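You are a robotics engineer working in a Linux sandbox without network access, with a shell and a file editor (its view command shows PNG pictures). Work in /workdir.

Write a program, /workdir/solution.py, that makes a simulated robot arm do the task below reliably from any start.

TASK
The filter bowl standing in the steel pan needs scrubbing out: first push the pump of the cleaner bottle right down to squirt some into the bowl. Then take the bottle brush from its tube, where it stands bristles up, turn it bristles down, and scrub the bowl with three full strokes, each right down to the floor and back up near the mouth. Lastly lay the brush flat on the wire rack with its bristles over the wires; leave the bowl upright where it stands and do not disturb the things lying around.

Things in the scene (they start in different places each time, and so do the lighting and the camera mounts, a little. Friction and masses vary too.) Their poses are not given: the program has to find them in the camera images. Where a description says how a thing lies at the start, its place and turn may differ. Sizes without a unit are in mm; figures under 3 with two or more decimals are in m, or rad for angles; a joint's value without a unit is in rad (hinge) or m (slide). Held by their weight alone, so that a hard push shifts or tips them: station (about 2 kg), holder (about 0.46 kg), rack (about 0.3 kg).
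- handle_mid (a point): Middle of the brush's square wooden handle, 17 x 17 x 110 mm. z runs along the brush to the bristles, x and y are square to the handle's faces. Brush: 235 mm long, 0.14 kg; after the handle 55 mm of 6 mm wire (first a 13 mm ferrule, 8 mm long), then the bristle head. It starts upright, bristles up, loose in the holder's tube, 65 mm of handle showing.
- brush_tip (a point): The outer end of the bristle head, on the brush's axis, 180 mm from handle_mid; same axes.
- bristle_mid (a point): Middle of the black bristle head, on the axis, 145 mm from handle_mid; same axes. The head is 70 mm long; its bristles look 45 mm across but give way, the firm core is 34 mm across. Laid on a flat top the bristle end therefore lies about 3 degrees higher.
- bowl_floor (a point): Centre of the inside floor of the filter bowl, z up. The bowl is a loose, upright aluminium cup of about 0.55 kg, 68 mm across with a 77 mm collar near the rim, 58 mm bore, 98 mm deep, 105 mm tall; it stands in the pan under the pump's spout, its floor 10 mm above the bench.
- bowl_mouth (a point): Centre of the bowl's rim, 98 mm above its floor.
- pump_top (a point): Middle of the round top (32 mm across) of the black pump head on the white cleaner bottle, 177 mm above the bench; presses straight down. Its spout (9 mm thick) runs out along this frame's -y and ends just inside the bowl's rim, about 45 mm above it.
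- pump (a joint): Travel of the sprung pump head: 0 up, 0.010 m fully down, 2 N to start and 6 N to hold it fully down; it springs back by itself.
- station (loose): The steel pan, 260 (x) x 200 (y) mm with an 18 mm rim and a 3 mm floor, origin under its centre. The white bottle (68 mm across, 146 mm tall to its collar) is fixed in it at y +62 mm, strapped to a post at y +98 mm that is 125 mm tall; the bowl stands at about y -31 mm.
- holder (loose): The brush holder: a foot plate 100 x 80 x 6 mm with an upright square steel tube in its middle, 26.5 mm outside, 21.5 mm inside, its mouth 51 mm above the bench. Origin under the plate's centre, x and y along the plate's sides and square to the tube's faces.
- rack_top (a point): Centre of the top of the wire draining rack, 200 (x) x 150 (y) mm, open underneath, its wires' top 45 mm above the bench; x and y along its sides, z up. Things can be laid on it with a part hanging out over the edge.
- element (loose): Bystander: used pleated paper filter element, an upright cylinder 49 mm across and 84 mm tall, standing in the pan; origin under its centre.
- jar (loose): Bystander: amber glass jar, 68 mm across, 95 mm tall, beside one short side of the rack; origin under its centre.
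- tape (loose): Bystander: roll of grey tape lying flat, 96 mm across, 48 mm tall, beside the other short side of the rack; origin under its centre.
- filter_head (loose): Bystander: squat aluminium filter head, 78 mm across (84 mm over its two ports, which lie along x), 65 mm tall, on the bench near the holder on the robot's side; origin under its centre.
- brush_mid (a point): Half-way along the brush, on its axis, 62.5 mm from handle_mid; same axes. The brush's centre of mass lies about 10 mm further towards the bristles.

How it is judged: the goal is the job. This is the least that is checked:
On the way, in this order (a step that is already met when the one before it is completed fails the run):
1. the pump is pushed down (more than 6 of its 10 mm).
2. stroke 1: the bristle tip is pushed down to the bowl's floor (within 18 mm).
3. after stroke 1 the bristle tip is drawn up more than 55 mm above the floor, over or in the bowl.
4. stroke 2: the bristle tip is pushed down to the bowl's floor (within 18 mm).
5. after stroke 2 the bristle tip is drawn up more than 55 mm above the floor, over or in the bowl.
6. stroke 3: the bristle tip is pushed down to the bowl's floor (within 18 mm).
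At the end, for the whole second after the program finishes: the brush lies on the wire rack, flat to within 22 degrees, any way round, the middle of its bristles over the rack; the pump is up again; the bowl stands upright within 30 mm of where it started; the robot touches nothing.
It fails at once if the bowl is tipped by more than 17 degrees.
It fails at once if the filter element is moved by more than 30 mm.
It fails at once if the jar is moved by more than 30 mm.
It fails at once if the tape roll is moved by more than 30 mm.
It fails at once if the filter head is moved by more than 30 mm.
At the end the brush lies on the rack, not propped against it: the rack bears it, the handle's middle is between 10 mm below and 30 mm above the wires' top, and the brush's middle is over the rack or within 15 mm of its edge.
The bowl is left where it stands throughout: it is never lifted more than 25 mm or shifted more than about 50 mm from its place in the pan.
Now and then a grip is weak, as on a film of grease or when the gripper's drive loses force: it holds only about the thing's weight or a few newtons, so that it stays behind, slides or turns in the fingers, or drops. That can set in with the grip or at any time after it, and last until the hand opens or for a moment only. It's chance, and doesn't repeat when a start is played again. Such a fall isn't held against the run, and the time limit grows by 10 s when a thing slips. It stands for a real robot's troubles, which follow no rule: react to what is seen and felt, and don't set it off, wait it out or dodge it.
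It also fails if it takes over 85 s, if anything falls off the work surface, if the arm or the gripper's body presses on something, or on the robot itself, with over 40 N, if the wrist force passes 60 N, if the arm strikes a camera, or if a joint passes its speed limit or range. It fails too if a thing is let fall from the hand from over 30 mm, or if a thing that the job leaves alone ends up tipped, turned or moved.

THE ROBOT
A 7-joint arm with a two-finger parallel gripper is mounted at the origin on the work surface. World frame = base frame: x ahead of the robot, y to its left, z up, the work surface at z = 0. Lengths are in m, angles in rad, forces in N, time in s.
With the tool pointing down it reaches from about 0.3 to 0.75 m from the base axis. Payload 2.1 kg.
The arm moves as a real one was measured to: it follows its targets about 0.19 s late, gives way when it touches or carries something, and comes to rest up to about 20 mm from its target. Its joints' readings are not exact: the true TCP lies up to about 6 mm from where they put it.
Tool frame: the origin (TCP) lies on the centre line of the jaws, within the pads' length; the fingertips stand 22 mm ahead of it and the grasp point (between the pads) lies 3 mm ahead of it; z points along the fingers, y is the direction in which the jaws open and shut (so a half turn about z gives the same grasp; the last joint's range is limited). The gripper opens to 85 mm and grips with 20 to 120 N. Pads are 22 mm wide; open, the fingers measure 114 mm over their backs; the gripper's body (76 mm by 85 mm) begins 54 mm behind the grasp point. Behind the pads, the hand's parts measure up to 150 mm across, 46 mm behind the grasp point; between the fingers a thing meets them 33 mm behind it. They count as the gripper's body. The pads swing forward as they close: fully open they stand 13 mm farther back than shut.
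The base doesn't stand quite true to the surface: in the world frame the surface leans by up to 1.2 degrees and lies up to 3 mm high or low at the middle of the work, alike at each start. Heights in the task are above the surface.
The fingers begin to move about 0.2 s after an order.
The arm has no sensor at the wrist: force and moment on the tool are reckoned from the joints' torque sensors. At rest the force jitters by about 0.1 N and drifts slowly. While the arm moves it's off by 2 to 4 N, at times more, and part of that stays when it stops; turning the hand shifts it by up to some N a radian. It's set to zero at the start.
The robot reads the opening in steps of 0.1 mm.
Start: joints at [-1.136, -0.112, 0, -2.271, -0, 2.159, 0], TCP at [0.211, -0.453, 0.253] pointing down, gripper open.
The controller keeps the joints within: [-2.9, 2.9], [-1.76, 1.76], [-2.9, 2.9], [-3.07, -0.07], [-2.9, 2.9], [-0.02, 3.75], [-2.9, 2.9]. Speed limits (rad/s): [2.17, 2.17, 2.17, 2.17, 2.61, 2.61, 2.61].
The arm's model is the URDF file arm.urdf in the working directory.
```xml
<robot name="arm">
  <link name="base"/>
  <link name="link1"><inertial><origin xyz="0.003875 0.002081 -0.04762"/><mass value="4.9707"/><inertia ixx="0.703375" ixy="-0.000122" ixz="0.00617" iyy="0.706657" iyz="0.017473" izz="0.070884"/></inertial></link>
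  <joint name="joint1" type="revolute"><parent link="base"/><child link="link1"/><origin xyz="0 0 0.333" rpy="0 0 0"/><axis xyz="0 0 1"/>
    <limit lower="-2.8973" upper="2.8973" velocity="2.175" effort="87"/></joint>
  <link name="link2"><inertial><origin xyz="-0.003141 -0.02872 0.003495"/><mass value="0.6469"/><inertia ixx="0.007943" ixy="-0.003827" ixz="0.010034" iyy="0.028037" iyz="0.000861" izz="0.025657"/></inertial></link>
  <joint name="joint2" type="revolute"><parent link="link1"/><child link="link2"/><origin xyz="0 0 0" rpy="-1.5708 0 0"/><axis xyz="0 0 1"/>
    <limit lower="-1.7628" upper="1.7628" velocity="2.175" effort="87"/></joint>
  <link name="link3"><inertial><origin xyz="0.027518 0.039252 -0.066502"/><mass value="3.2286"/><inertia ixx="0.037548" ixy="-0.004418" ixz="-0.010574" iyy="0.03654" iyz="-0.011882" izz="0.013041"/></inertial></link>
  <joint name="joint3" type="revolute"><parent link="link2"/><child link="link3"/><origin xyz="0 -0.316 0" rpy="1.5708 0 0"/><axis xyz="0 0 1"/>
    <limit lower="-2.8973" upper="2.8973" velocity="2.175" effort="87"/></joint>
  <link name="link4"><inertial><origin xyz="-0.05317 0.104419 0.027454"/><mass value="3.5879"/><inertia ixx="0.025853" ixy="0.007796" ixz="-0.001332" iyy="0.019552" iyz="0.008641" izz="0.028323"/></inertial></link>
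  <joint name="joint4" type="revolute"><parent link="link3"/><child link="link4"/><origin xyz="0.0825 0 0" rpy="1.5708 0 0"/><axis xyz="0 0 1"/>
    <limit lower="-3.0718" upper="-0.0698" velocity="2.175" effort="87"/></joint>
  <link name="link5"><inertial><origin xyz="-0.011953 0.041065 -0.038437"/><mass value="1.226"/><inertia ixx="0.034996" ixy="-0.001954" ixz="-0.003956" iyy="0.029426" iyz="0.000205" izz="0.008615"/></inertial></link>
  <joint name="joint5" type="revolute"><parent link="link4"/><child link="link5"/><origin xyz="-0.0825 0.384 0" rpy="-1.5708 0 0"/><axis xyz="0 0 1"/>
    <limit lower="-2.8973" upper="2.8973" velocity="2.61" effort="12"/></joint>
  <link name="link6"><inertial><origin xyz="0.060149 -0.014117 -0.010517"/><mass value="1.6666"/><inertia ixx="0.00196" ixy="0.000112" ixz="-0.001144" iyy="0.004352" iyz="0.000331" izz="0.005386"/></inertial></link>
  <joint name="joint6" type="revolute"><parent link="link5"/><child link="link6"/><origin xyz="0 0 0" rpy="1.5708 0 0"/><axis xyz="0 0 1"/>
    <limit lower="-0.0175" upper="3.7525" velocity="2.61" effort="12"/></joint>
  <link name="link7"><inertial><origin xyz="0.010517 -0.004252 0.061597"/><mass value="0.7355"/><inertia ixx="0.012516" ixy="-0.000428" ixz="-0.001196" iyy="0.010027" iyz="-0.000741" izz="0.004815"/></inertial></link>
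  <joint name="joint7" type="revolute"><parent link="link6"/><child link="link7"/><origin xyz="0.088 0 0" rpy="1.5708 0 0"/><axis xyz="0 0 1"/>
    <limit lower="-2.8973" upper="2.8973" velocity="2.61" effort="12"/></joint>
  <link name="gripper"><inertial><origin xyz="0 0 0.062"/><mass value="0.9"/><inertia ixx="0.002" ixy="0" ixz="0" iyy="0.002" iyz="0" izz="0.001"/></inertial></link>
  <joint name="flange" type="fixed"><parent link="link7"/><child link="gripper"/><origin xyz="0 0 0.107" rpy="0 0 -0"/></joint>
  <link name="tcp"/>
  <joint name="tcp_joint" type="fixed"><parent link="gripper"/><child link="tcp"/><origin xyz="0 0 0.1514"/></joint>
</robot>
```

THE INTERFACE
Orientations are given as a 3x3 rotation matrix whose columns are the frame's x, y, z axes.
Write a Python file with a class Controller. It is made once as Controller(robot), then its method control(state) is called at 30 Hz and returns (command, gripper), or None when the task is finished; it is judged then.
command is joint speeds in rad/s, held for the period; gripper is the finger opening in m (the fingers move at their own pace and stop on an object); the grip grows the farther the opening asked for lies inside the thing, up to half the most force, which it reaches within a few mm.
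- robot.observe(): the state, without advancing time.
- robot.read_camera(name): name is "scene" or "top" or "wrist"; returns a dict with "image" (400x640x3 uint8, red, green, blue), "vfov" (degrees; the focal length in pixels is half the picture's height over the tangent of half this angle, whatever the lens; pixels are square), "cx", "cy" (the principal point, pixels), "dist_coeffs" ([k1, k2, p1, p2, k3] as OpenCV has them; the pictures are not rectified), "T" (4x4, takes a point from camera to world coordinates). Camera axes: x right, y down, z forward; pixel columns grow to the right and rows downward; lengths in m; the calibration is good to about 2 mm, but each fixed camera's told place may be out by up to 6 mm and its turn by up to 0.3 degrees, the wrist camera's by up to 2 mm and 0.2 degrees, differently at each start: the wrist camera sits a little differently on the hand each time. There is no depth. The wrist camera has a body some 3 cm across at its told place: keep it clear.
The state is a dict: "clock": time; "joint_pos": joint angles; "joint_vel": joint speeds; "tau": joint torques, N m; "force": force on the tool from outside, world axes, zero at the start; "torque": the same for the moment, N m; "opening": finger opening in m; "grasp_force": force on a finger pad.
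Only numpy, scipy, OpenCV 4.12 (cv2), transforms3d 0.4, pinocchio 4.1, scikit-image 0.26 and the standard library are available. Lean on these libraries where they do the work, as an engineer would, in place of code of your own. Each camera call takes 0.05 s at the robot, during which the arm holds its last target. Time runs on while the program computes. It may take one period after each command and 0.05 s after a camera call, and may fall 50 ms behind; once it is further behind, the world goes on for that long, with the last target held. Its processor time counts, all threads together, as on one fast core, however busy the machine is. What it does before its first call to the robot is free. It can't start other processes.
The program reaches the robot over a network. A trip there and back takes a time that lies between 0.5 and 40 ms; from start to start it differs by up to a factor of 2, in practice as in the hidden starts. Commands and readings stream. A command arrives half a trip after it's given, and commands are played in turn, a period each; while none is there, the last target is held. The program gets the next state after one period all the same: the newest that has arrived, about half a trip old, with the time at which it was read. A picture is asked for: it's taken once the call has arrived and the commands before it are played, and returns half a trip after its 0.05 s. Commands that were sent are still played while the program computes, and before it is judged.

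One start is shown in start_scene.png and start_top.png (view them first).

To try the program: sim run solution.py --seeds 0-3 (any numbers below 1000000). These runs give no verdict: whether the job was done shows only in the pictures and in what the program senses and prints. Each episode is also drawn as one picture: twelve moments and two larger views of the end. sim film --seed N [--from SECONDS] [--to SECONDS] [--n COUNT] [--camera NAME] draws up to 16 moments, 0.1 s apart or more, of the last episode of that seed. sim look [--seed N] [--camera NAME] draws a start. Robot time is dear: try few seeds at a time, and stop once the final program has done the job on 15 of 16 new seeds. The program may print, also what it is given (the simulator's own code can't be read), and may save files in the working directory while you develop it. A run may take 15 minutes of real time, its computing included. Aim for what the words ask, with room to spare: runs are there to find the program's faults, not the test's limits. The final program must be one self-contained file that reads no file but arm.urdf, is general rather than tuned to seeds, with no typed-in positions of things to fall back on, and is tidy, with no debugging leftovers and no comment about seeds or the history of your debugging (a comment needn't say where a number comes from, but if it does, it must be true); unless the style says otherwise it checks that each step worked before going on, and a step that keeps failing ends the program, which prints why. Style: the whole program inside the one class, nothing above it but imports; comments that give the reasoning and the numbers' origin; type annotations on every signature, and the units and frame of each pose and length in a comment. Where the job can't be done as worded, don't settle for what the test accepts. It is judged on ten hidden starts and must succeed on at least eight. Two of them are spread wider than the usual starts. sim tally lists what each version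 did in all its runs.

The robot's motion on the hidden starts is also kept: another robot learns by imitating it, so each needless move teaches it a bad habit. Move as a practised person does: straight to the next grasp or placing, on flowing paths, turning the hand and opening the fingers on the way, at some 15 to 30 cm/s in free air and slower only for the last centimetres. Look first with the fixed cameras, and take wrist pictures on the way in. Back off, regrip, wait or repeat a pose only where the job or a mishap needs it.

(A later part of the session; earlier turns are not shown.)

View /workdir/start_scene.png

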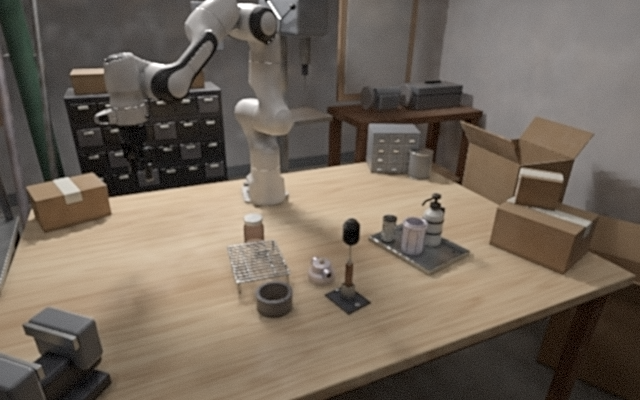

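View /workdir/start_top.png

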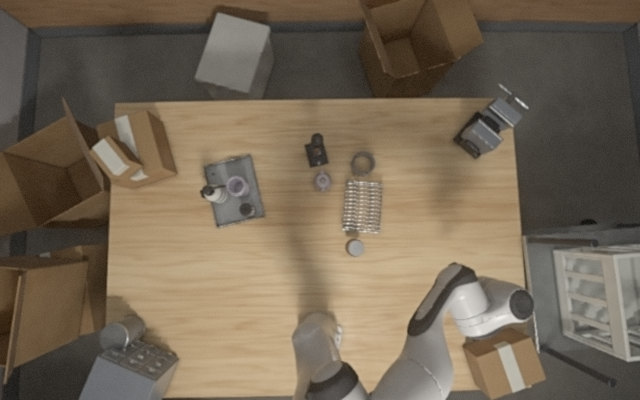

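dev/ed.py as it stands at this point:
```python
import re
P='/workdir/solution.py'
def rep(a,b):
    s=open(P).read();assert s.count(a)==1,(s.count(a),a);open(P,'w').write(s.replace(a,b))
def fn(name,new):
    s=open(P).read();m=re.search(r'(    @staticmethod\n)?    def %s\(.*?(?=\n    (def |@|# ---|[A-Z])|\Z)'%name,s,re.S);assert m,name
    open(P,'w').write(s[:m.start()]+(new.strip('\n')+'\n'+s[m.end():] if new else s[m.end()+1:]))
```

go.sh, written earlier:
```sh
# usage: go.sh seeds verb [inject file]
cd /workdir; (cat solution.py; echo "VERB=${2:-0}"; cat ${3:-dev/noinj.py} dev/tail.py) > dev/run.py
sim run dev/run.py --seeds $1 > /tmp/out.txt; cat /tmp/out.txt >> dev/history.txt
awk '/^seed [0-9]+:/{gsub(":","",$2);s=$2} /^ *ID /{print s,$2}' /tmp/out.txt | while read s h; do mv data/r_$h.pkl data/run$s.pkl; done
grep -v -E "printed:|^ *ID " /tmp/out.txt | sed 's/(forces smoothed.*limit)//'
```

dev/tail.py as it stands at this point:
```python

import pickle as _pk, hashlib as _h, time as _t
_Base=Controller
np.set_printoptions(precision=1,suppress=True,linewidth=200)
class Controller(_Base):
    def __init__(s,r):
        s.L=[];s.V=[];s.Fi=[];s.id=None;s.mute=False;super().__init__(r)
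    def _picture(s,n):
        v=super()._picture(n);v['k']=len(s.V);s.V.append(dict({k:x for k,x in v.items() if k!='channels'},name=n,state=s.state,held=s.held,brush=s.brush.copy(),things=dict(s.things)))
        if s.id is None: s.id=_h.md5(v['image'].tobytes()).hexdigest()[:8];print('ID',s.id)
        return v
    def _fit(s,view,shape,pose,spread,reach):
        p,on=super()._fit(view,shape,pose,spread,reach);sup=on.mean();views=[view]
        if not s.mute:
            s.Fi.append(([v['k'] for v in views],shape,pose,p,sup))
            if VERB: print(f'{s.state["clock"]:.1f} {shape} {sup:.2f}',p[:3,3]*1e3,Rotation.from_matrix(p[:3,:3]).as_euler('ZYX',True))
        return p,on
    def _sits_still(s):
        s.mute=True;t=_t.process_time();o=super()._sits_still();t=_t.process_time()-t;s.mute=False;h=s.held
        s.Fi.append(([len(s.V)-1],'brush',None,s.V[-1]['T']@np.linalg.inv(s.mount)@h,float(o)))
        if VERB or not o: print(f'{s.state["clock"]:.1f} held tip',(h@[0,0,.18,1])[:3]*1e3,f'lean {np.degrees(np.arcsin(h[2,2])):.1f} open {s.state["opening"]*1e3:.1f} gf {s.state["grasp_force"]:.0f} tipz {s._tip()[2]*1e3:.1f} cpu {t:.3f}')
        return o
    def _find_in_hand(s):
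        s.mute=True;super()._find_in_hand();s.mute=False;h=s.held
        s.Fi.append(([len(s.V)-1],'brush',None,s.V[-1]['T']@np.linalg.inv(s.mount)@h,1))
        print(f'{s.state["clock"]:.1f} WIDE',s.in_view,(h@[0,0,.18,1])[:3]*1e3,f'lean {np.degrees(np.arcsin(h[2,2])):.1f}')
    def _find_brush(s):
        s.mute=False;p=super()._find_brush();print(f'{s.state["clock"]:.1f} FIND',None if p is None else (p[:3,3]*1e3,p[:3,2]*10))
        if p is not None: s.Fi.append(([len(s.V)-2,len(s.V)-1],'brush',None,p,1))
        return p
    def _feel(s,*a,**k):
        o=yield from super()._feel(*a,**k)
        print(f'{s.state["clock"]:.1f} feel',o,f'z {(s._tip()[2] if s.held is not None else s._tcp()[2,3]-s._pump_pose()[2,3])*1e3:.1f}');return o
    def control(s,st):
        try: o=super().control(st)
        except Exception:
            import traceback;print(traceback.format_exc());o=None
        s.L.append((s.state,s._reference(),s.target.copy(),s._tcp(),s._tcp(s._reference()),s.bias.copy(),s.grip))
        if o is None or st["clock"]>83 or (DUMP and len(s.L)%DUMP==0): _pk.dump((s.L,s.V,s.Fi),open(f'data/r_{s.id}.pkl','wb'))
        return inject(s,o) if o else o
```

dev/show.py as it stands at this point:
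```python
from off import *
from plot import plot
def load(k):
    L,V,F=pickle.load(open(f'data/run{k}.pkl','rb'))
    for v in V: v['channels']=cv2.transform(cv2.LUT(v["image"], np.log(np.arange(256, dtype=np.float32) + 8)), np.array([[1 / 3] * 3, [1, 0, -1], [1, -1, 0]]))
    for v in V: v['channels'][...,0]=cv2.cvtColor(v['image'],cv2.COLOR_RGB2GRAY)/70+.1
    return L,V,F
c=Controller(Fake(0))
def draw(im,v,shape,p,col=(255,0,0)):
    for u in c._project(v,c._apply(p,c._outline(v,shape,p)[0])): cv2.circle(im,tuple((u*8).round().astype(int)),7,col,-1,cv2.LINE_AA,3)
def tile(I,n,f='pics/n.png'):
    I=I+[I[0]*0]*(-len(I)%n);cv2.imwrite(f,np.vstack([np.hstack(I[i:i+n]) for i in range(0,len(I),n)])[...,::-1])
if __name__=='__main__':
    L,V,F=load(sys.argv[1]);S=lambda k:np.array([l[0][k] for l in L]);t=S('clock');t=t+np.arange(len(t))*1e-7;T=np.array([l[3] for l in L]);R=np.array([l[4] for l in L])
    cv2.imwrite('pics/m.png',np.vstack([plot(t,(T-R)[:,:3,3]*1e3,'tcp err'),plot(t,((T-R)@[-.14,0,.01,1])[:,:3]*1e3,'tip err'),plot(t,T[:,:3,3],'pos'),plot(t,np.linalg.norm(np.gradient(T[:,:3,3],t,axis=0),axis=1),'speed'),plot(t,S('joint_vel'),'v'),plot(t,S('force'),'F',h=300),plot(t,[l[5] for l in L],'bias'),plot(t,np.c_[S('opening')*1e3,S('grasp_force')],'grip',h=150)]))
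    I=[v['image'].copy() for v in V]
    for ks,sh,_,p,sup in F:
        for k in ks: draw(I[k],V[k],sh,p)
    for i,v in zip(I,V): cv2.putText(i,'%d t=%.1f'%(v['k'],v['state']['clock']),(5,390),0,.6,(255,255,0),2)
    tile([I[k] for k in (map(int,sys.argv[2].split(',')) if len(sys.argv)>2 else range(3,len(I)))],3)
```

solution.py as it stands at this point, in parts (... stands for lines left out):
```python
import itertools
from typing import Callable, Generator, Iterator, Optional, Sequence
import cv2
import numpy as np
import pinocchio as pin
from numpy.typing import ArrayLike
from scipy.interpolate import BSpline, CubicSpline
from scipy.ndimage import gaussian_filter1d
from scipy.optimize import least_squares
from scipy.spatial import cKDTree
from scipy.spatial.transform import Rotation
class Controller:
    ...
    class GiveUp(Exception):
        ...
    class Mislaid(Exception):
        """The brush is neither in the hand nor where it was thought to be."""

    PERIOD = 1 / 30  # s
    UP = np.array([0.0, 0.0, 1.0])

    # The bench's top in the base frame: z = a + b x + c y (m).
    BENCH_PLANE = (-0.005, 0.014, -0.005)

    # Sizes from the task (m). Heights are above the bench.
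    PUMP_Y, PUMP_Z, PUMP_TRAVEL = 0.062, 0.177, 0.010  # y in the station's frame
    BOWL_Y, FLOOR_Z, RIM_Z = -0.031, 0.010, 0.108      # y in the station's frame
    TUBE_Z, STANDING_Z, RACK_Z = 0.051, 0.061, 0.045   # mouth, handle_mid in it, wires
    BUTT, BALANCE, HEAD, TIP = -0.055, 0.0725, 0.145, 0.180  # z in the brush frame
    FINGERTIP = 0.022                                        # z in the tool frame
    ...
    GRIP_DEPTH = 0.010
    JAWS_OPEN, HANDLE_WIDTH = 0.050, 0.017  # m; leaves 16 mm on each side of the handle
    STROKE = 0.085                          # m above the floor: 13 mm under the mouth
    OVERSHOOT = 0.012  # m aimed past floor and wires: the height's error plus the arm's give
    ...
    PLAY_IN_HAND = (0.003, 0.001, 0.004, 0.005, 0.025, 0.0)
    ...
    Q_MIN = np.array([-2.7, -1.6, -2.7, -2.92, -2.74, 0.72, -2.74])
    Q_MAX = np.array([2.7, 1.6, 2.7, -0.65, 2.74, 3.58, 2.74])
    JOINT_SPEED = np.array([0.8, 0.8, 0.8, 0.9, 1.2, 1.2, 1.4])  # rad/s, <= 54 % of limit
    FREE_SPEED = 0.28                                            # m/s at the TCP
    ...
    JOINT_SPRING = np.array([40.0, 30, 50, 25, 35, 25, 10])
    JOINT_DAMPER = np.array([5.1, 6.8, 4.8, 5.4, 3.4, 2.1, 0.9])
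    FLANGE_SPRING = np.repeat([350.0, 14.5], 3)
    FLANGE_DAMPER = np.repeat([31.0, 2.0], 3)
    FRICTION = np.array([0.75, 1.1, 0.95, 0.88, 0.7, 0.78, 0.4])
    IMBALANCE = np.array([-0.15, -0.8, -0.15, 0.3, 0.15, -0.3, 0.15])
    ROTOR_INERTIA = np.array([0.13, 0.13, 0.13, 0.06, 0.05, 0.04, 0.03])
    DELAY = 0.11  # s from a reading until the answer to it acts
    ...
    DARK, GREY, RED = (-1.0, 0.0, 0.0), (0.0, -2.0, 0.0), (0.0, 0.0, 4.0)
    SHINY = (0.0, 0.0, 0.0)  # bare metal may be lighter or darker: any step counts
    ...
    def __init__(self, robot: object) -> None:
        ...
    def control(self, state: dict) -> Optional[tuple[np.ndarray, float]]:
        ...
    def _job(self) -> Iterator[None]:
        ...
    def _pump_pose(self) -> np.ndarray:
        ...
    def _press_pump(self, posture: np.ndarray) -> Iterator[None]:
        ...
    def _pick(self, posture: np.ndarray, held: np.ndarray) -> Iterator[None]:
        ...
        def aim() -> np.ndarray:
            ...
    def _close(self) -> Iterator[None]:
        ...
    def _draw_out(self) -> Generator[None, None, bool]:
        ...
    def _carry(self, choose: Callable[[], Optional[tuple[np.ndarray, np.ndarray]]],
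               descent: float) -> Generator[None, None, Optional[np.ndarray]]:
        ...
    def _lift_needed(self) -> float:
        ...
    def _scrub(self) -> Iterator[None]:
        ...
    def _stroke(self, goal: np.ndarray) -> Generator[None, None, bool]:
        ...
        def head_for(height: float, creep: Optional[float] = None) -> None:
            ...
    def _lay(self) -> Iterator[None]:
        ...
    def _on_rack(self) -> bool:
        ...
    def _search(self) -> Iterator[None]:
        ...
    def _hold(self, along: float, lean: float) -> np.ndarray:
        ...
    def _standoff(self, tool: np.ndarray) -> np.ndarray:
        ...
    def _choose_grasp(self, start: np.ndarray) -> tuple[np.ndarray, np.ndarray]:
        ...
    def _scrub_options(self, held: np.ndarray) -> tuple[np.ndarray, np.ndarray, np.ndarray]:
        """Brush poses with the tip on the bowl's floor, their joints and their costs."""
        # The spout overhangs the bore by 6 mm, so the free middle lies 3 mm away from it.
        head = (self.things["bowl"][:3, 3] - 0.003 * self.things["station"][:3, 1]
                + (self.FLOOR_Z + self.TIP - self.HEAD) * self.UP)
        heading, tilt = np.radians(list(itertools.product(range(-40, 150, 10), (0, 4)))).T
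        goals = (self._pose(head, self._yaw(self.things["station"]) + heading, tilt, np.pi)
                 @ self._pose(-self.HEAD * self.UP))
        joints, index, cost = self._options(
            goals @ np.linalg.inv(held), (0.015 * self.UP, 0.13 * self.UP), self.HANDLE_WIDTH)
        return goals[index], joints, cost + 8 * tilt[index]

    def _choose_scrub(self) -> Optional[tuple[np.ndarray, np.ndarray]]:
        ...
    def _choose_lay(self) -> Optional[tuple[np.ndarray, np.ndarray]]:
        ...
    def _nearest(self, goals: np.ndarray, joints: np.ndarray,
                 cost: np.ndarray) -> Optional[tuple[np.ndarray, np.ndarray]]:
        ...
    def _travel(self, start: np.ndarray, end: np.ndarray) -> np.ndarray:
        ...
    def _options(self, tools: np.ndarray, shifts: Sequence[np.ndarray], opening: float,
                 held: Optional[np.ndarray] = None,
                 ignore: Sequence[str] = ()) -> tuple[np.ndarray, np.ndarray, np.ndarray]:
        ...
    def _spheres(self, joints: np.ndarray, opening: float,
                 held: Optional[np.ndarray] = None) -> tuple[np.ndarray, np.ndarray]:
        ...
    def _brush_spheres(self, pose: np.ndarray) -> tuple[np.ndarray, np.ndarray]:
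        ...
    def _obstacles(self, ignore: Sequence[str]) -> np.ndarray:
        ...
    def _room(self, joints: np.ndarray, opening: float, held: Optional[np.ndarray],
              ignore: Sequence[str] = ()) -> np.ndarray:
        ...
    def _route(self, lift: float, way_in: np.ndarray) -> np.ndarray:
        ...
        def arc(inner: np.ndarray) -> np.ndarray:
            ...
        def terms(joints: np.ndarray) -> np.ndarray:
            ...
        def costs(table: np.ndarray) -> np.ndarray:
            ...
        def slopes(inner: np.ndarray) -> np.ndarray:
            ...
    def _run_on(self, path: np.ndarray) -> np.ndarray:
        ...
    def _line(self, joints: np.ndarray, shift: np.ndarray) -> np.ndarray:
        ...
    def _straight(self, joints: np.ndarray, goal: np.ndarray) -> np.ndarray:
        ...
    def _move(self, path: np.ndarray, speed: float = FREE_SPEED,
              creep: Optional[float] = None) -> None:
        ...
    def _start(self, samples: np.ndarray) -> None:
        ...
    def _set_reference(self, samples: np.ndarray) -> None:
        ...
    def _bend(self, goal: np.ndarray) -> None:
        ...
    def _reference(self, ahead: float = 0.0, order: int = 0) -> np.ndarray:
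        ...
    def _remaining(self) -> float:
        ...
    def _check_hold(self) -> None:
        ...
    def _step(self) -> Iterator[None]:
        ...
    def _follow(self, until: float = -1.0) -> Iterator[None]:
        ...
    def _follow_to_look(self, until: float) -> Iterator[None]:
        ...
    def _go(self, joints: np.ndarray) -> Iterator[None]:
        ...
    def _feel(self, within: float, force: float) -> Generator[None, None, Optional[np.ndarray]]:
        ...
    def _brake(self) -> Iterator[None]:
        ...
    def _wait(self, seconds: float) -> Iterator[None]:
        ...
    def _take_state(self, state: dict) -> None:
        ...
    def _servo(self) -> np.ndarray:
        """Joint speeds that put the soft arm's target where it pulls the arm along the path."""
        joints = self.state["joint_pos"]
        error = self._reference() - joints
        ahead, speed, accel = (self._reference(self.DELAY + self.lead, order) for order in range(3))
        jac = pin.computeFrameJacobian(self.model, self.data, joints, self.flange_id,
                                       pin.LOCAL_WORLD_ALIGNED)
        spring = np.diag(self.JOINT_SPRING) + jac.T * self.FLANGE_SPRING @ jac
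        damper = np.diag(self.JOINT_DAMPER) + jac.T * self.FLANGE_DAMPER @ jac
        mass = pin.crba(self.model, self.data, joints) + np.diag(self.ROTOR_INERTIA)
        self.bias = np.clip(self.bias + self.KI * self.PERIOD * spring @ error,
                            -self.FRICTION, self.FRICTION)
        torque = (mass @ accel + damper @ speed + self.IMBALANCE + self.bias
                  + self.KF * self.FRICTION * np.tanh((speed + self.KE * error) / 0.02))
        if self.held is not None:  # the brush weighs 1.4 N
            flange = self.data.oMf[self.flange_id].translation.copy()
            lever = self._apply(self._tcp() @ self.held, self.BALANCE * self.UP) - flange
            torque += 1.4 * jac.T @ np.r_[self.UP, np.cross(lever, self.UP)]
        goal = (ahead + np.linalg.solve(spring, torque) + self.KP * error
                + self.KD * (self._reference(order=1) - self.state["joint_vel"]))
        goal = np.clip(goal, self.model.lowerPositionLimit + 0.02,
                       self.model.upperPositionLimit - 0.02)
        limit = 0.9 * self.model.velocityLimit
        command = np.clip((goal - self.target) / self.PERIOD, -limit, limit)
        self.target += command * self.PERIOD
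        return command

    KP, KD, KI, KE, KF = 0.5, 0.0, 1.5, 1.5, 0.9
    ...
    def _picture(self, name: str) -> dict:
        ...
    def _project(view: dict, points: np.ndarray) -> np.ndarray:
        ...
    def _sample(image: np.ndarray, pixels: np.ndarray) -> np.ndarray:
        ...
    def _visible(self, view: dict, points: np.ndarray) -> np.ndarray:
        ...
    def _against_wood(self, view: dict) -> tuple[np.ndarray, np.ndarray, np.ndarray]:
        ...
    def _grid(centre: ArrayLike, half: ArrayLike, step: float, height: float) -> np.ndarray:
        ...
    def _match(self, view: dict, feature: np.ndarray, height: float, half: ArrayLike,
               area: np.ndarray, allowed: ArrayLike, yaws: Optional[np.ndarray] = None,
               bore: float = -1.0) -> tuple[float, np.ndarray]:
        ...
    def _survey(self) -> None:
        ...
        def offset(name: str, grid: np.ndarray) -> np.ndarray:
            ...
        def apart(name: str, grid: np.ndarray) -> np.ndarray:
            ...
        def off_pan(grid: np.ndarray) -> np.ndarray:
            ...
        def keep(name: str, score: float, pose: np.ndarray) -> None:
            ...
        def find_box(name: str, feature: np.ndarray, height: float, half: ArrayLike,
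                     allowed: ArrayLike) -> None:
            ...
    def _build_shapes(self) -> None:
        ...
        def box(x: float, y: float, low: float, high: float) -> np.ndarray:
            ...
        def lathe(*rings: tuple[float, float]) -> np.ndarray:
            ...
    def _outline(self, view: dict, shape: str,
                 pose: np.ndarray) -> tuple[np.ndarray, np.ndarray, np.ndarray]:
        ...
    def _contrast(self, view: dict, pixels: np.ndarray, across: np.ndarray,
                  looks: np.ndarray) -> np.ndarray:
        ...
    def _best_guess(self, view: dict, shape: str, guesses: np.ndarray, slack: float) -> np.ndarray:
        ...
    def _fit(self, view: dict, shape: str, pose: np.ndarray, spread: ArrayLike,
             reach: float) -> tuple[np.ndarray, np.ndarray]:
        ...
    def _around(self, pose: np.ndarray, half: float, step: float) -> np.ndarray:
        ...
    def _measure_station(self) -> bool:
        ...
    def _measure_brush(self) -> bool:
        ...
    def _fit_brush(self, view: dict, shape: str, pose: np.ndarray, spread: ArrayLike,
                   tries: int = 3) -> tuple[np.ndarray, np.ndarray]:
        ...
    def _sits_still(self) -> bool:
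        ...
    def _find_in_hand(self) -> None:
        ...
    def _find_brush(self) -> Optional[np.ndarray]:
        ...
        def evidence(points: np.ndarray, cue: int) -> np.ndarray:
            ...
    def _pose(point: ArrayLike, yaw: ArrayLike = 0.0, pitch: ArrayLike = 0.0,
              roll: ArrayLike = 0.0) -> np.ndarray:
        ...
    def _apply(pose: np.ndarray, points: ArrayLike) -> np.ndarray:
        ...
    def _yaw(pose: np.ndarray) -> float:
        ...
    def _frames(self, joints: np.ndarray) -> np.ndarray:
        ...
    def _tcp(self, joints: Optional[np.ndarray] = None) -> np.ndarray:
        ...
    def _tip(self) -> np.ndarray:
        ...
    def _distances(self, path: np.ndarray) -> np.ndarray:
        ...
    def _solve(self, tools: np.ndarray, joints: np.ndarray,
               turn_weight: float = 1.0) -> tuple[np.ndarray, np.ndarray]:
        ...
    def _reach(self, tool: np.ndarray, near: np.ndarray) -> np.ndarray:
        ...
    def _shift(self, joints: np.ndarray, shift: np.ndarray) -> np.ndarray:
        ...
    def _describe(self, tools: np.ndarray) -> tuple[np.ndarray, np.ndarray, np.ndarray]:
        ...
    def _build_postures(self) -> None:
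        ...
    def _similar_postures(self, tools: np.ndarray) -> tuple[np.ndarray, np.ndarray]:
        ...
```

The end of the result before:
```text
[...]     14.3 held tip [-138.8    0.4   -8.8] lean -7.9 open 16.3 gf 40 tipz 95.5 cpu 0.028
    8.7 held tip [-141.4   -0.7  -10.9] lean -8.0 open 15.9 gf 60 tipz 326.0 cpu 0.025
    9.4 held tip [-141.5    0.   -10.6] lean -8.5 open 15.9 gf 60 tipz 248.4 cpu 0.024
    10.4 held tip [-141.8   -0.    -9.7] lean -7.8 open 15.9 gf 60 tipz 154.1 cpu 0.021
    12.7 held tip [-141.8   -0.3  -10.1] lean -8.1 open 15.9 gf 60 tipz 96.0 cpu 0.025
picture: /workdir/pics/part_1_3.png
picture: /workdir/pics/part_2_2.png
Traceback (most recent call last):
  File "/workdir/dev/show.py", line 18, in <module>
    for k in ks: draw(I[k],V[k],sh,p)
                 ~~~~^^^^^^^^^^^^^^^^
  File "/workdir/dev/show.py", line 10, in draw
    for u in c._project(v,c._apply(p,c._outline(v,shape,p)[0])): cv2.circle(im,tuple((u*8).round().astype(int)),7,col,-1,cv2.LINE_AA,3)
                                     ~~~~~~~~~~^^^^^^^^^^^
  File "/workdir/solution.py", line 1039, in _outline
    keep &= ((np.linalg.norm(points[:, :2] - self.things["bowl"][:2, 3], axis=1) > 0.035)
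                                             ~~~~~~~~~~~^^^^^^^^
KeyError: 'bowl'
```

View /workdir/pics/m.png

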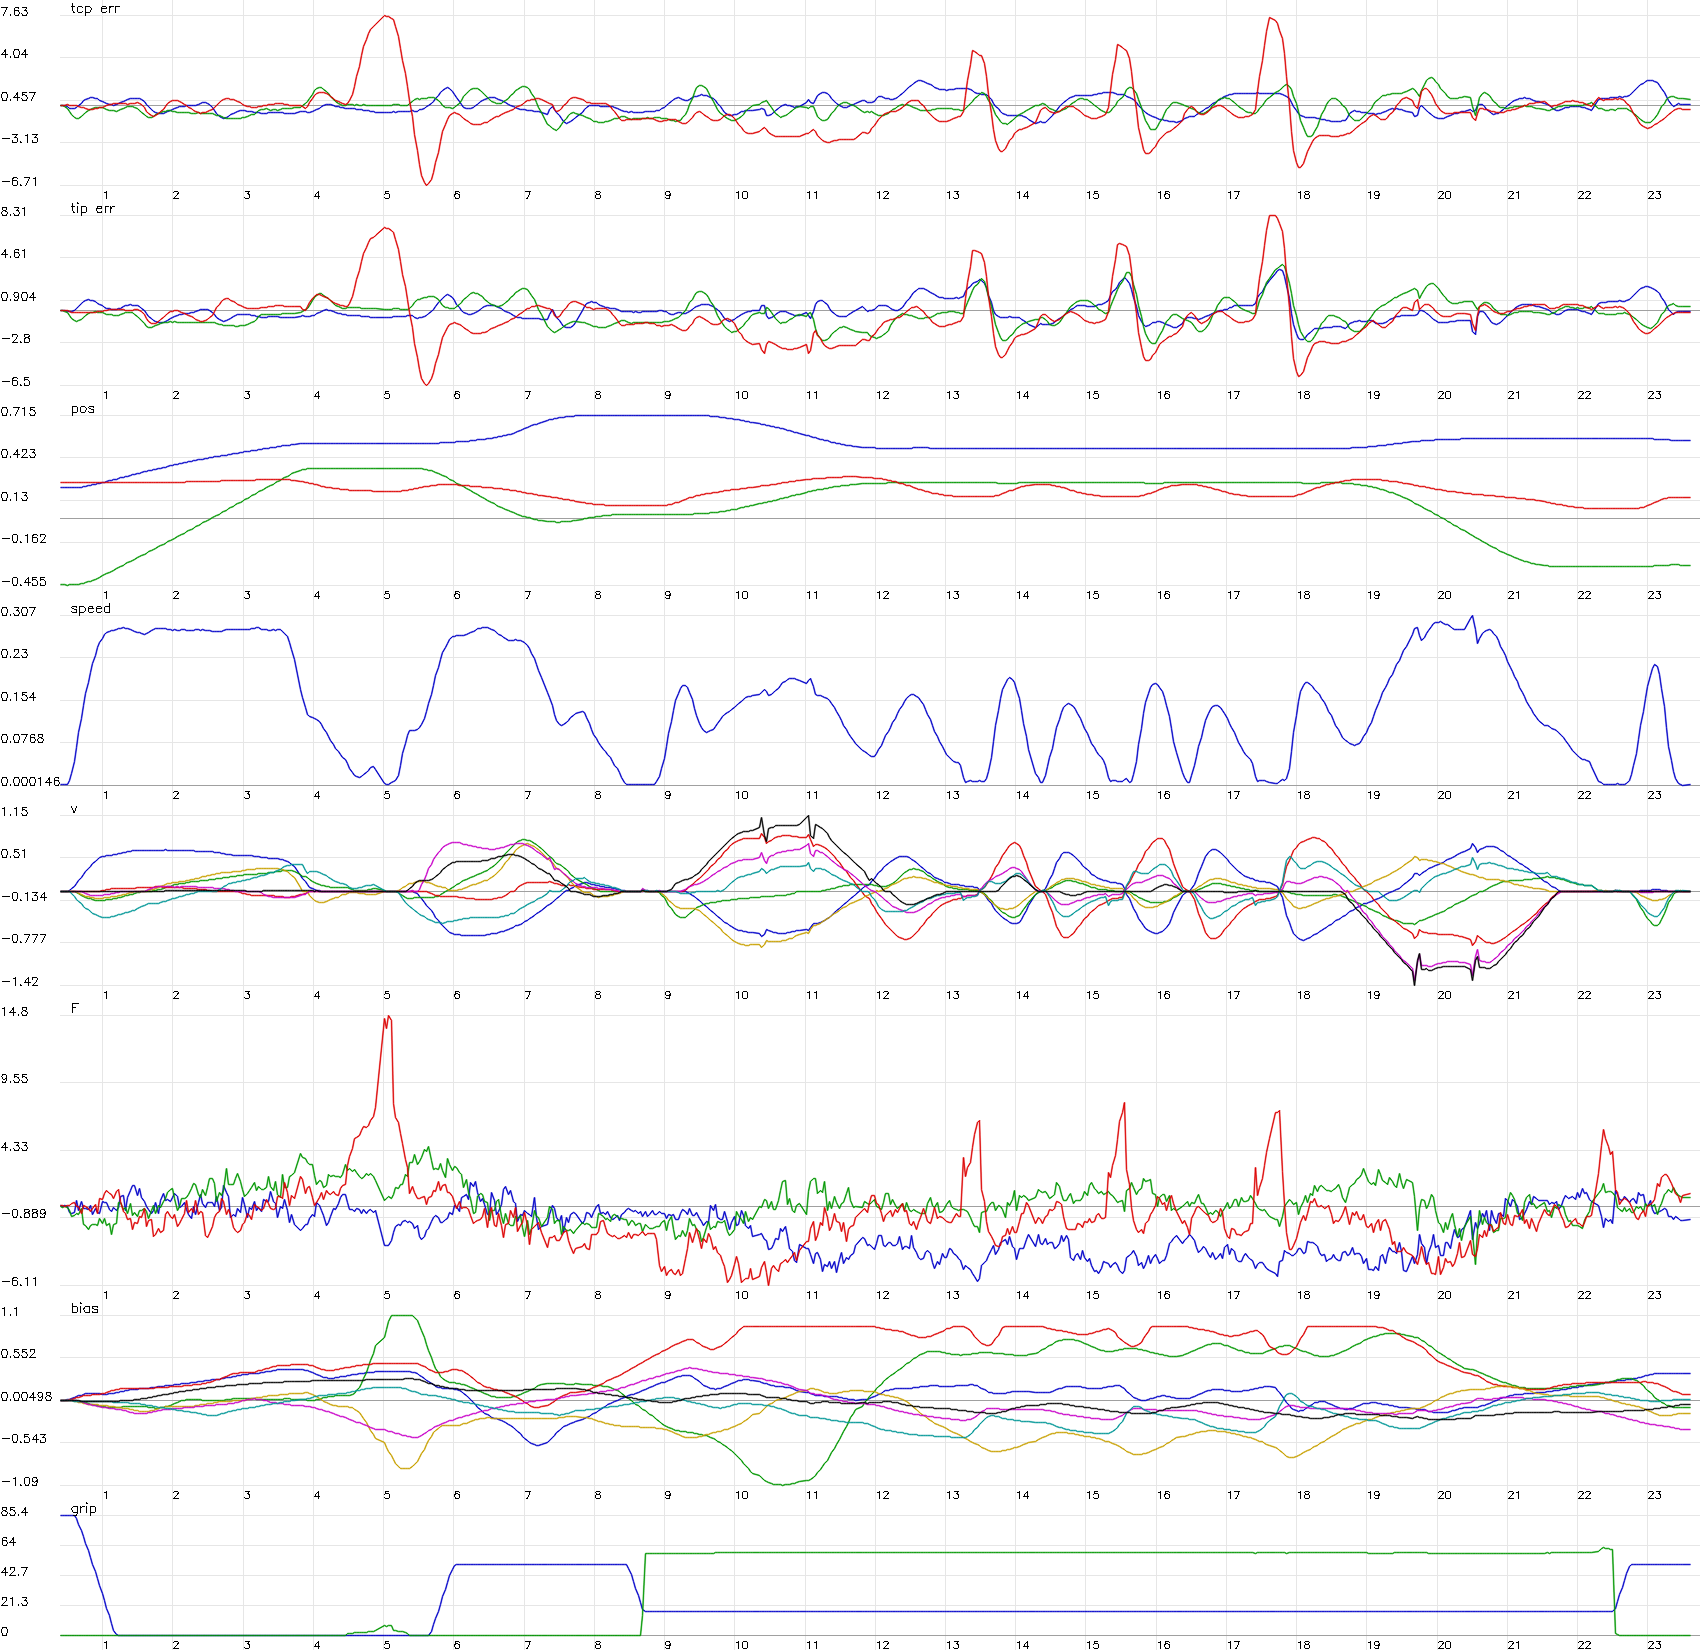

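```bash
cd /workdir; wc -l solution.py; python - <<'E'
import sys;sys.path.insert(0,'/workdir/dev')
from ed import *
rep("(-0.005, 0.014, -0.005)","(-0.003, 0.010, -0.005)")
rep("-self.FRICTION, self.FRICTION)","-1.6 * self.FRICTION, 1.6 * self.FRICTION)")
rep("        return goals[index], joints, cost + 8 * tilt[index]","        # Tilt narrows the bore; a twisted forearm has to be unwound again for the rack.\n        return goals[index], joints, cost + 8 * tilt[index] + 0.5 * np.abs(joints[:, 4])")
s=open('/workdir/dev/tail.py').read()
s=s.replace("""        print(f'{s.state["clock"]:.1f} feel'""","""        if CENTRE and s.held is not None and s._tip()[2]<.03 and s.strokes!=1:
            a=np.arange(32)*np.pi/16;la=lambda *r:np.array([(q*np.cos(t),q*np.sin(t),z) for q,z in r for t in a])/1000
            s.shapes['out']=[(la((34,20),(34,108)),s.SHINY),(la((38.5,94),(38.5,102)),s.SHINY)];v=s._picture('wrist');b=s.things['bowl'];s.mute=True
            p,on=s._fit_brush(v,'out',s._best_guess(v,'out',s._around(b,.012,.001),3),(.003,.003,.003,.005,.005,0));s.mute=False;s.Fi.append(([v['k']],'out',b,p,1))
            print('CENTRE head-bowl (station xy)',(s._apply(v['T']@np.linalg.inv(s.mount)@s.held,(0,0,.145))-p[:3,3])@s.things['station'][:3,:2]*1e3,round(on.mean(),2),'q',s.state['joint_pos'])
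        print(f'{s.state["clock"]:.1f} feel'""")
open('/workdir/dev/tail.py','w').write(s)
E
sed -i 's/;DUMP=/;CENTRE=${CENTRE:-0};DUMP=/' dev/go.sh; sed -i 's/^def draw(im,v,shape,p,col=(255,0,0)):/&\n    c.things=v.get("things") or dict(bowl=np.eye(4))/' dev/show.py;  CENTRE=1 bash dev/go.sh 6-13 0 | grep -v drawn
```

```text
1338 solution.py
seed 6: ran (25.38 s, 0.53 s of it while the program computed)
  peaks : {'wrist_N': 13.28, 'joint_speed': 0.61}
    5.3 feel [-5.6 -0.7 13.7] z -11.9
    CENTRE head-bowl (station xy) [  3.4 -11.4] 0.75 q [-0.1  0.9  0.1 -1.6  1.5  1.6 -2.5]
    14.2 feel None z 6.3
    16.3 feel [-1.  -0.8  5.3] z 6.4
    CENTRE head-bowl (station xy) [  4. -18.] 0.7 q [-0.1  0.9  0.1 -1.6  1.5  1.6 -2.5]
    18.5 feel [-1.6 -0.9  6.7] z 6.6
    22.7 feel [-1.6  1.1  4.1] z 66.5
    Done: pumped, scrubbed three strokes, brush on the rack.
seed 7: ran (23.62 s, 0.61 s of it while the program computed)
  peaks : {'wrist_N': 14.56, 'joint_speed': 0.53}
    3.5 feel [-4.   2.2 12.1] z -11.7
    CENTRE head-bowl (station xy) [ 5.4 -5.9] 0.88 q [-0.9  1.  -0.1 -1.3  1.4  1.2 -2.4]
    11.9 feel [ 2.  -2.1  4.8] z 8.8
    14.0 feel [-2.  -0.6  5.8] z 8.9
    CENTRE head-bowl (station xy) [ -4.  -16.3] 0.63 q [-0.9  1.  -0.1 -1.3  1.4  1.2 -2.4]
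    16.1 feel [-1.5  2.1  5.2] z 8.9
    20.9 feel [-0.7 -0.8  6.4] z 68.3
    Done: pumped, scrubbed three strokes, brush on the rack.
seed 8: ran (24.14 s, 0.63 s of it while the program computed)
  peaks : {'wrist_N': 14.46, 'joint_speed': 0.61}
    5.2 feel [-3.8 -2.7 11.7] z -9.8
    CENTRE head-bowl (station xy) [ 5.3 -4.6] 0.81 q [-0.3  1.   0.5 -1.7  1.   1.6 -2.4]
    13.3 feel [ 0.5 -0.1  5.6] z 7.9
    15.4 feel [-1.5 -1.1  4.7] z 7.6
    CENTRE head-bowl (station xy) [ 5.9 -5.2] 0.82 q [-0.3  1.   0.5 -1.7  1.   1.6 -2.4]
    17.5 feel [-0.1 -0.1  7.2] z 7.8
    21.5 feel [-3.6  2.2 10.4] z 67.7
    Done: pumped, scrubbed three strokes, brush on the rack.
seed 9: ran (23.74 s, 0.68 s of it while the program computed)
  peaks : {'wrist_N': 14.87, 'joint_speed': 0.62}
    3.5 feel [-3.3  3.3 12.1] z -10.3
    CENTRE head-bowl (station xy) [ 3.4 -0.8] 0.72 q [-0.8  1.2 -0.2 -1.   1.6  1.2 -2.3]
    11.6 feel [-1.3 -0.3  5.3] z 7.9
    14.0 feel [-1.7  0.4  5. ] z 7.5
    CENTRE head-bowl (station xy) [-0.3 -7.9] 0.88 q [-0.8  1.2 -0.2 -1.   1.6  1.2 -2.3]
    16.4 feel [-1.3  1.1  4.9] z 7.6
    21.0 feel [ 0.2 -0.8  5.7] z 65.8
    Done: pumped, scrubbed three strokes, brush on the rack.
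seed 10: ran (23.38 s, 0.67 s of it while the program computed)
  peaks : {'wrist_N': 14.36, 'joint_speed': 0.61}
    4.8 feel [-5.9 -1.2 14. ] z -9.4
    CENTRE head-bowl (station xy) [ 3.7 -3.6] 0.72 q [-0.4  1.   0.3 -1.5  1.1  1.3 -2.5]
    12.8 feel [-0.9 -1.3  7. ] z 8.7
    14.9 feel [-1.6  0.4  4.8] z 8.6
    CENTRE head-bowl (station xy) [ 3.6 -4. ] 0.71 q [-0.4  1.   0.3 -1.5  1.1  1.3 -2.5]
    17.0 feel [-1.1 -0.4  7.4] z 8.6
    20.7 feel [-3.7  1.7 10.2] z 66.0
    Done: pumped, scrubbed three strokes, brush on the rack.
seed 11: ran (22.97 s, 0.38 s of it while the program computed)
  peaks : {'wrist_N': 14.96, 'joint_speed': 0.54}
    4.7 feel [-3.9 -3.2 11.6] z -9.0
    CENTRE head-bowl (station xy) [6.8 1.6] 0.78 q [-0.5  1.   0.5 -1.7  0.7  1.3 -2.5]
    12.3 feel [-0.8 -0.7  7.8] z 10.5
    14.3 feel [ 0.2 -0.9  4.6] z 10.5
    CENTRE head-bowl (station xy) [7.1 1.2] 0.77 q [-0.5  1.   0.5 -1.7  0.7  1.3 -2.5]
    16.3 feel [ 0.9 -1.   7.7] z 10.6
    20.2 feel [-2.3  3.1  8.3] z 69.3
    Done: pumped, scrubbed three strokes, brush on the rack.
seed 12: ran (23.09 s, 0.43 s of it while the program computed)
  peaks : {'wrist_N': 16.8, 'joint_speed': 0.61}
    3.4 feel [-4.1  0.8 13.8] z -12.5
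    CENTRE head-bowl (station xy) [ 5.4 -3.3] 0.8 q [-1.3  1.   0.5 -1.5  0.6  1.2 -2.4]
    11.6 feel [-1.7 -1.9  9. ] z 9.0
    13.7 feel [-1.1  0.2  7.9] z 8.9
    CENTRE head-bowl (station xy) [ 5. -3.] 0.78 q [-1.3  1.   0.5 -1.5  0.6  1.2 -2.4]
    15.9 feel [-0.9  1.6  6. ] z 9.0
    20.5 feel [-3.2 -1.8  6.9] z 64.7
    Done: pumped, scrubbed three strokes, brush on the rack.
seed 13: ran (23.68 s, 0.48 s of it while the program computed)
  peaks : {'wrist_N': 15.72, 'joint_speed': 0.54}
    3.6 feel [-4.8  0.8 15.4] z -12.4
    CENTRE head-bowl (station xy) [ 5.5 -1.8] 0.78 q [-0.9  1.1  0.1 -1.4  1.1  1.  -2.5]
    12.2 feel [-0.9 -1.7  5.1] z 9.2
    14.3 feel [-1.1 -0.5  4.5] z 9.0
    CENTRE head-bowl (station xy) [ 5.3 -1.7] 0.78 q [-0.9  1.1  0.1 -1.4  1.1  1.  -2.5]
    16.5 feel [-1.1 -1.2  6.5] z 9.3
    21.0 feel [-2.2 -2.6  7.8] z 66.4
    Done: pumped, scrubbed three strokes, brush on the rack.
8 run
```

```bash
cd /workdir; cat > dev/t6.py <<'E'
from show import *
a=np.arange(32)*np.pi/16;la=lambda *r:np.array([(q*np.cos(t),q*np.sin(t),z) for q,z in r for t in a])/1000
c.shapes['out']=[(la((34,20),(34,108)),c.SHINY),(la((38.5,94),(38.5,102)),c.SHINY)];I=[]
for s in sys.argv[1:]:
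    L,V,F=load(s)
    for ks,sh,_,p,sup in F:
        if sh in('out','bowl'):
            v=V[ks[0]];im=v['image'].copy();draw(im,v,sh,p)
            if sh=='bowl': im=cv2.resize(im[80:280,120:440],None,fx=2,fy=2)
            I.append(im)
tile(I,3)
E
python dev/t6.py 6 7 9 11
```

View /workdir/pics/n.png

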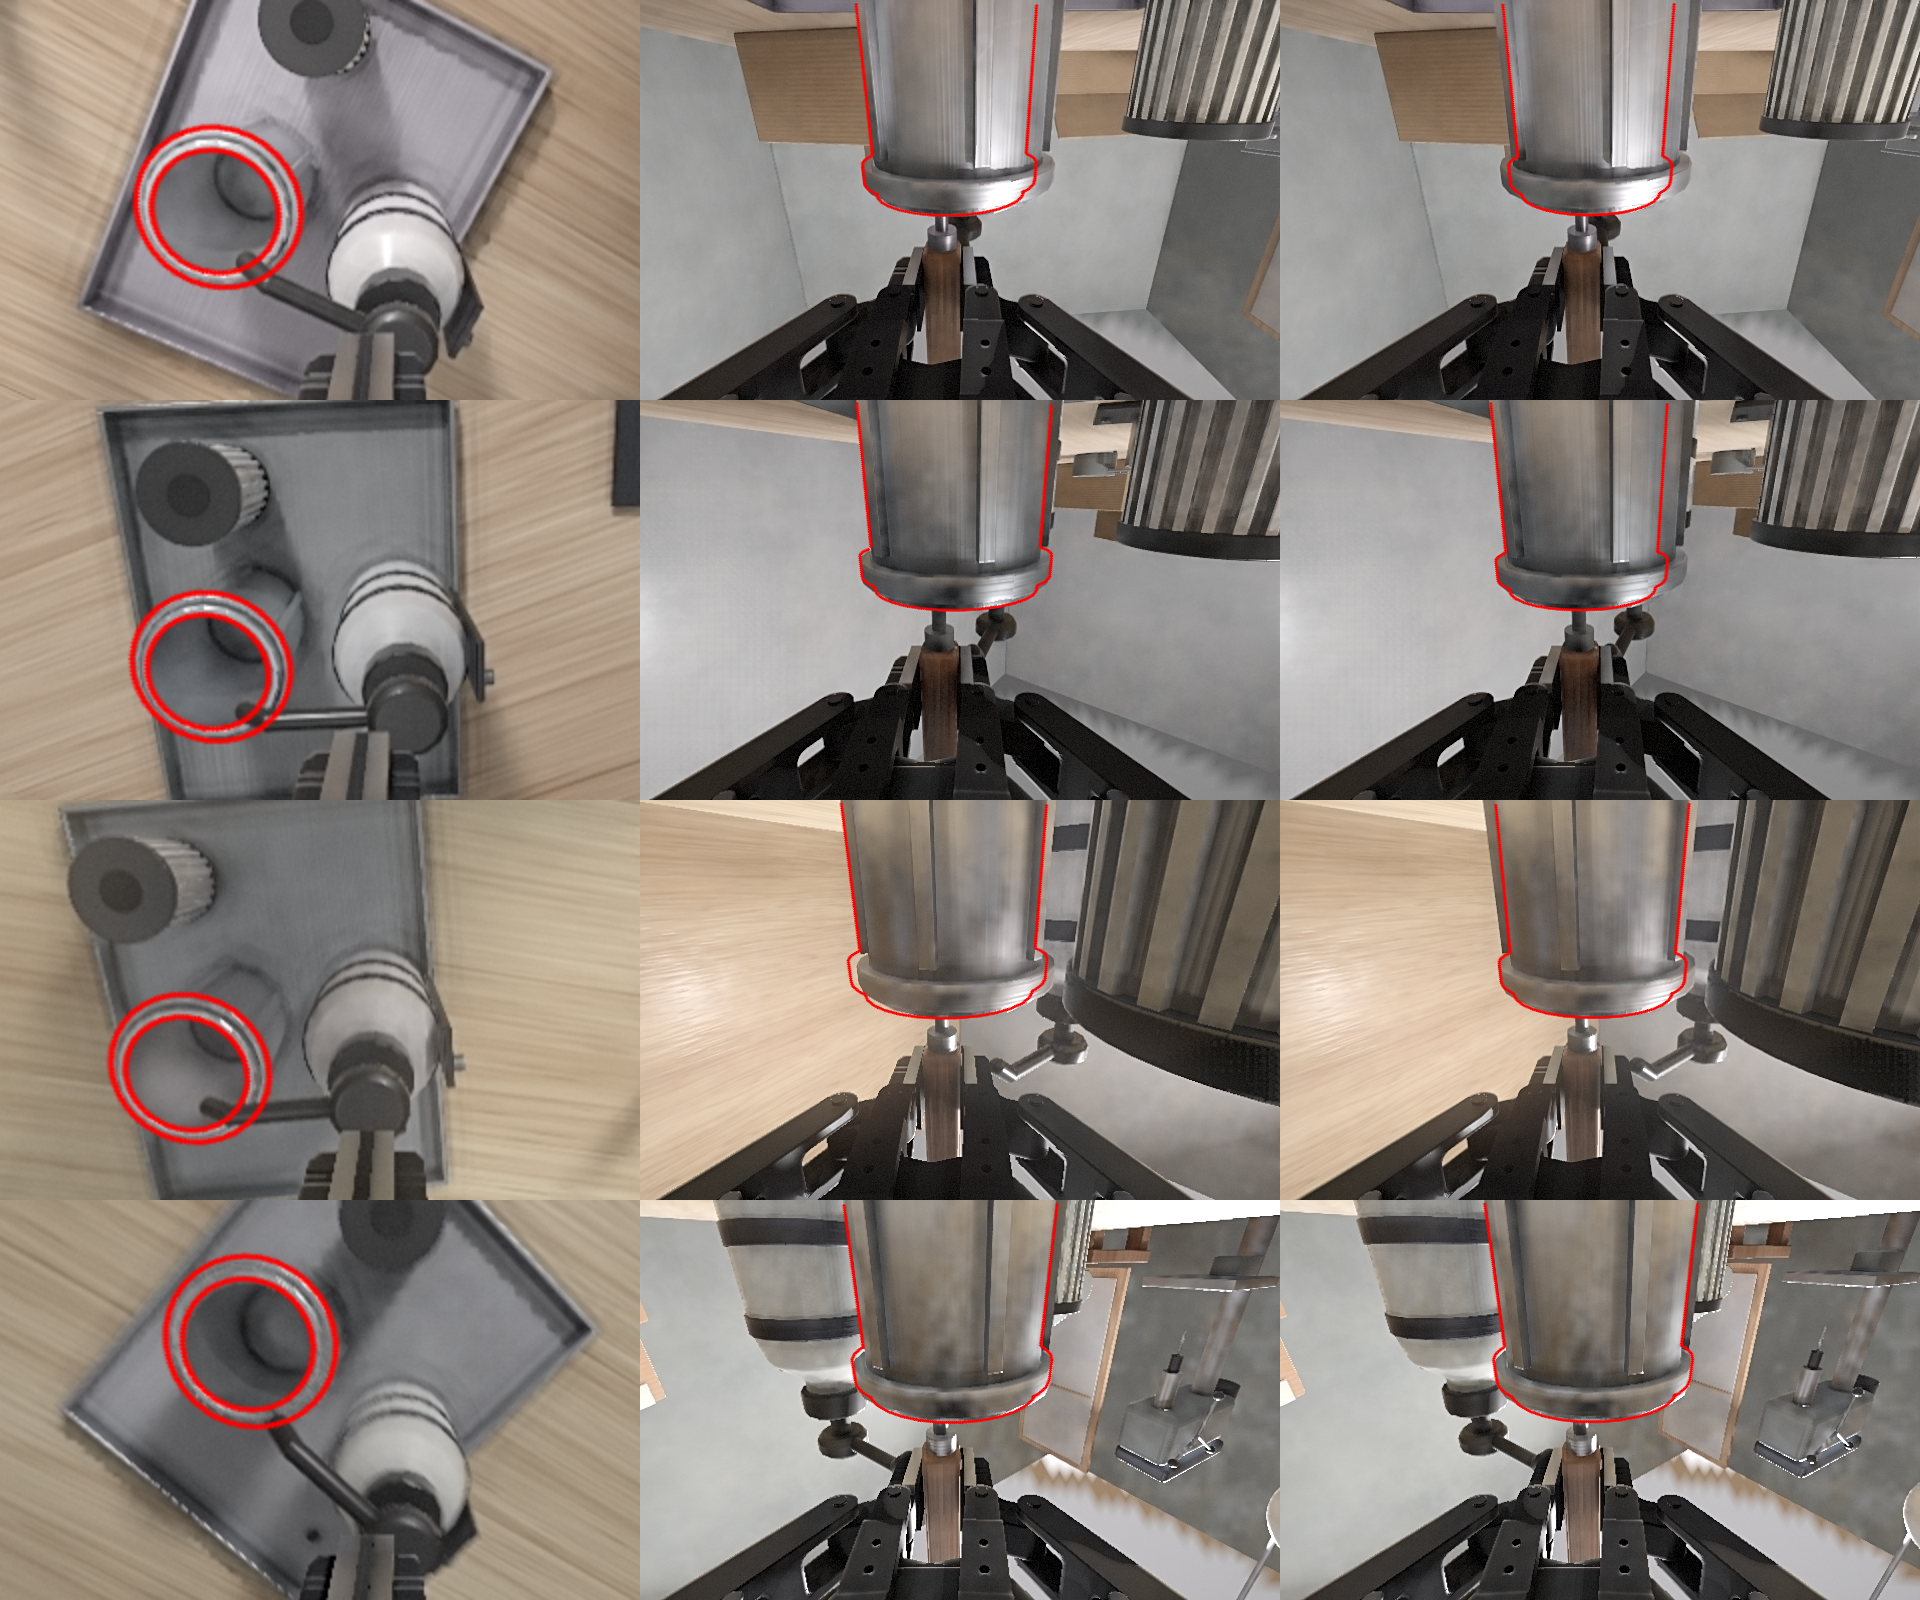

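```bash
cd /workdir; python - <<'E'
import sys;sys.path.insert(0,'/workdir/dev')
from ed import *
rep('''        head = (self.things["bowl"][:3, 3] - 0.003 * self.things["station"][:3, 1]
                + (self.FLOOR_Z + self.TIP - self.HEAD) * self.UP)
''','''        # Wrist pictures of the bowl from the level hand put it a steady 5 mm nearer in x
        # than those from above, through the errors of the joints' readings and the camera.
        head = (self.things["bowl"][:3, 3] - 0.003 * self.things["station"][:3, 1]
                + (-0.005, 0, self.FLOOR_Z + self.TIP - self.HEAD))
''')
E
cat > dev/inj_base.py <<'E'
def inject(s,o):
    t=s.state['clock'];g=o[1];d=s.__dict__
    if 't0' not in d and s.held is not None:
        z=s._tip()[2];ax=(s._tcp()@s.held)[2,2]
        if {'flipdrop':ax<0,'lift':True,'bowl':s.strokes==1 and z<.02,'bowlmoment':s.strokes==1 and z<.02,'bowldrop':s.strokes==3,'droop':s.strokes==3 and ax>-.6,'carrydrop':s.strokes==3 and ax>-.5,'slide':ax<-.5}[MODE]: s.t0=t;s.w=s.state['opening'];print(f'{t:.1f} INJECT',MODE)
    if 't0' in d and 'over' not in d:
        dt=t-s.t0
        if g>.02 or dt>{'flipdrop':.3,'carrydrop':.3,'lift':.5,'bowl':99,'bowlmoment':.75,'bowldrop':1.2,'droop':.2,'slide':.1}[MODE]: s.over=1
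        else: g={'flipdrop':.03,'carrydrop':.04,'bowldrop':.02,'droop':.0172}.get(MODE,.0185)
    return o[0],g
E
cat > dev/inj.sh <<'E'
cd /workdir; (echo "MODE='$1'"; cat dev/inj_base.py) > /tmp/inj.py; bash dev/go.sh $2 ${3:-0} /tmp/inj.py
E
bash dev/inj.sh lift 3; bash dev/inj.sh bowl 4; bash dev/inj.sh flipdrop 8; bash dev/inj.sh droop 5
```

```text
seed 3: ran (23.42 s, 0.36 s of it while the program computed)
  peaks : {'wrist_N': 14.73, 'joint_speed': 0.61}
    3.4 feel [-4.7  1.6 14.2] z -11.3
    7.7 INJECT lift
    12.3 feel [-1.   0.6  4.9] z 7.5
    14.4 feel [-0.9  0.7  5.1] z 7.5
    16.5 feel [-2.   0.6  6.7] z 7.5
    20.7 feel [-3.2 -1.  14.7] z 68.4
    Done: pumped, scrubbed three strokes, brush on the rack.
seed 3 drawn, picture: /workdir/pics/film_42_3.png
1 run
seed 4: ran (23.91 s, 0.37 s of it while the program computed)
  peaks : {'wrist_N': 14.75, 'joint_speed': 0.61}
    5.1 feel [-4.5 -1.6 11.7] z -7.9
    13.3 feel [-0.5 -1.7  6.8] z 8.7
    15.1 INJECT bowl
    15.3 feel [-0.  -1.5  6.4] z 8.7
    17.4 feel [-0.2 -0.5  8. ] z 8.7
    21.2 feel [-3.7  2.9 10.9] z 67.1
    Done: pumped, scrubbed three strokes, brush on the rack.
seed 4 drawn, picture: /workdir/pics/film_43_4.png
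1 run
seed 8: ran (31.55 s, 4.91 s of it while the program computed)
  peaks : {'wrist_N': 14.5, 'joint_speed': 0.61}
    5.2 feel [-3.8 -2.8 11.4] z -9.8
    10.9 INJECT flipdrop
    Looking for the brush: it slid out of the fingers.
    12.4 FIND (array([525.7, 134.8,  69. ]), array([-4.7,  8.1, -3.6]))
    12.8 FIND None
    13.1 FIND (array([528. , 130.7,  69.5]), array([-4.8,  8.4, -2.6]))
    13.5 FIND (array([519.7, 140.8,  69. ]), array([-4.7,  8.1, -3.6]))
    Looking for the brush: it is not in front of the hand.
    18.4 FIND (array([590.3, 214.9, 123.3]), array([-7.5,  2.1, -6.3]))
    18.8 FIND (array([592.9, 218.5, 111. ]), array([-8.1,  2.3, -5.4]))
    19.2 FIND (array([592.9, 212.5, 111. ]), array([-8.1,  2.3, -5.4]))
    Looking for the brush: the fingers closed on nothing.
    23.4 FIND None
    23.7 FIND None
    24.1 FIND None
    24.5 FIND None
    28.8 FIND (array([584.3, 216.4, 111. ]), array([-7.9,  2.9, -5.4]))
    29.1 FIND (array([611.8, 232.1,   9.3]), array([-9.8,  1.4,  1.6]))
    29.6 FIND (array([584.3, 216.4, 111. ]), array([-7.9,  2.9, -5.4]))
    29.9 FIND (array([611.8, 232.1,   9.3]), array([-9.8,  1.4,  1.6]))
    Stopped: the brush is nowhere to be seen.
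seed 8 drawn, picture: /workdir/pics/film_44_8.png
1 run
seed 5: ran (26.23 s, 1.23 s of it while the program computed)
  peaks : {'wrist_N': 15.48, 'joint_speed': 0.61}
    3.3 feel [-4.1  2.  13.5] z -11.2
    11.7 feel [0.5 0.2 4.8] z 8.7
    13.8 feel [ 0.2 -1.   6.9] z 8.8
    15.9 feel [-0.1  0.4  7.9] z 8.8
    17.8 INJECT droop
    18.6 held tip [-141.7   -0.5  -10.8] lean -8.9 open 15.0 gf 64 tipz 152.3 cpu 0.087
    The brush has slipped in the fingers.
    19.2 WIDE True [-139.    -0.6   92. ] lean 29.0
    23.5 feel [-1.   0.5  4.5] z 66.6
    Done: pumped, scrubbed three strokes, brush on the rack.
seed 5 drawn, picture: /workdir/pics/film_45_5.png
1 run
```

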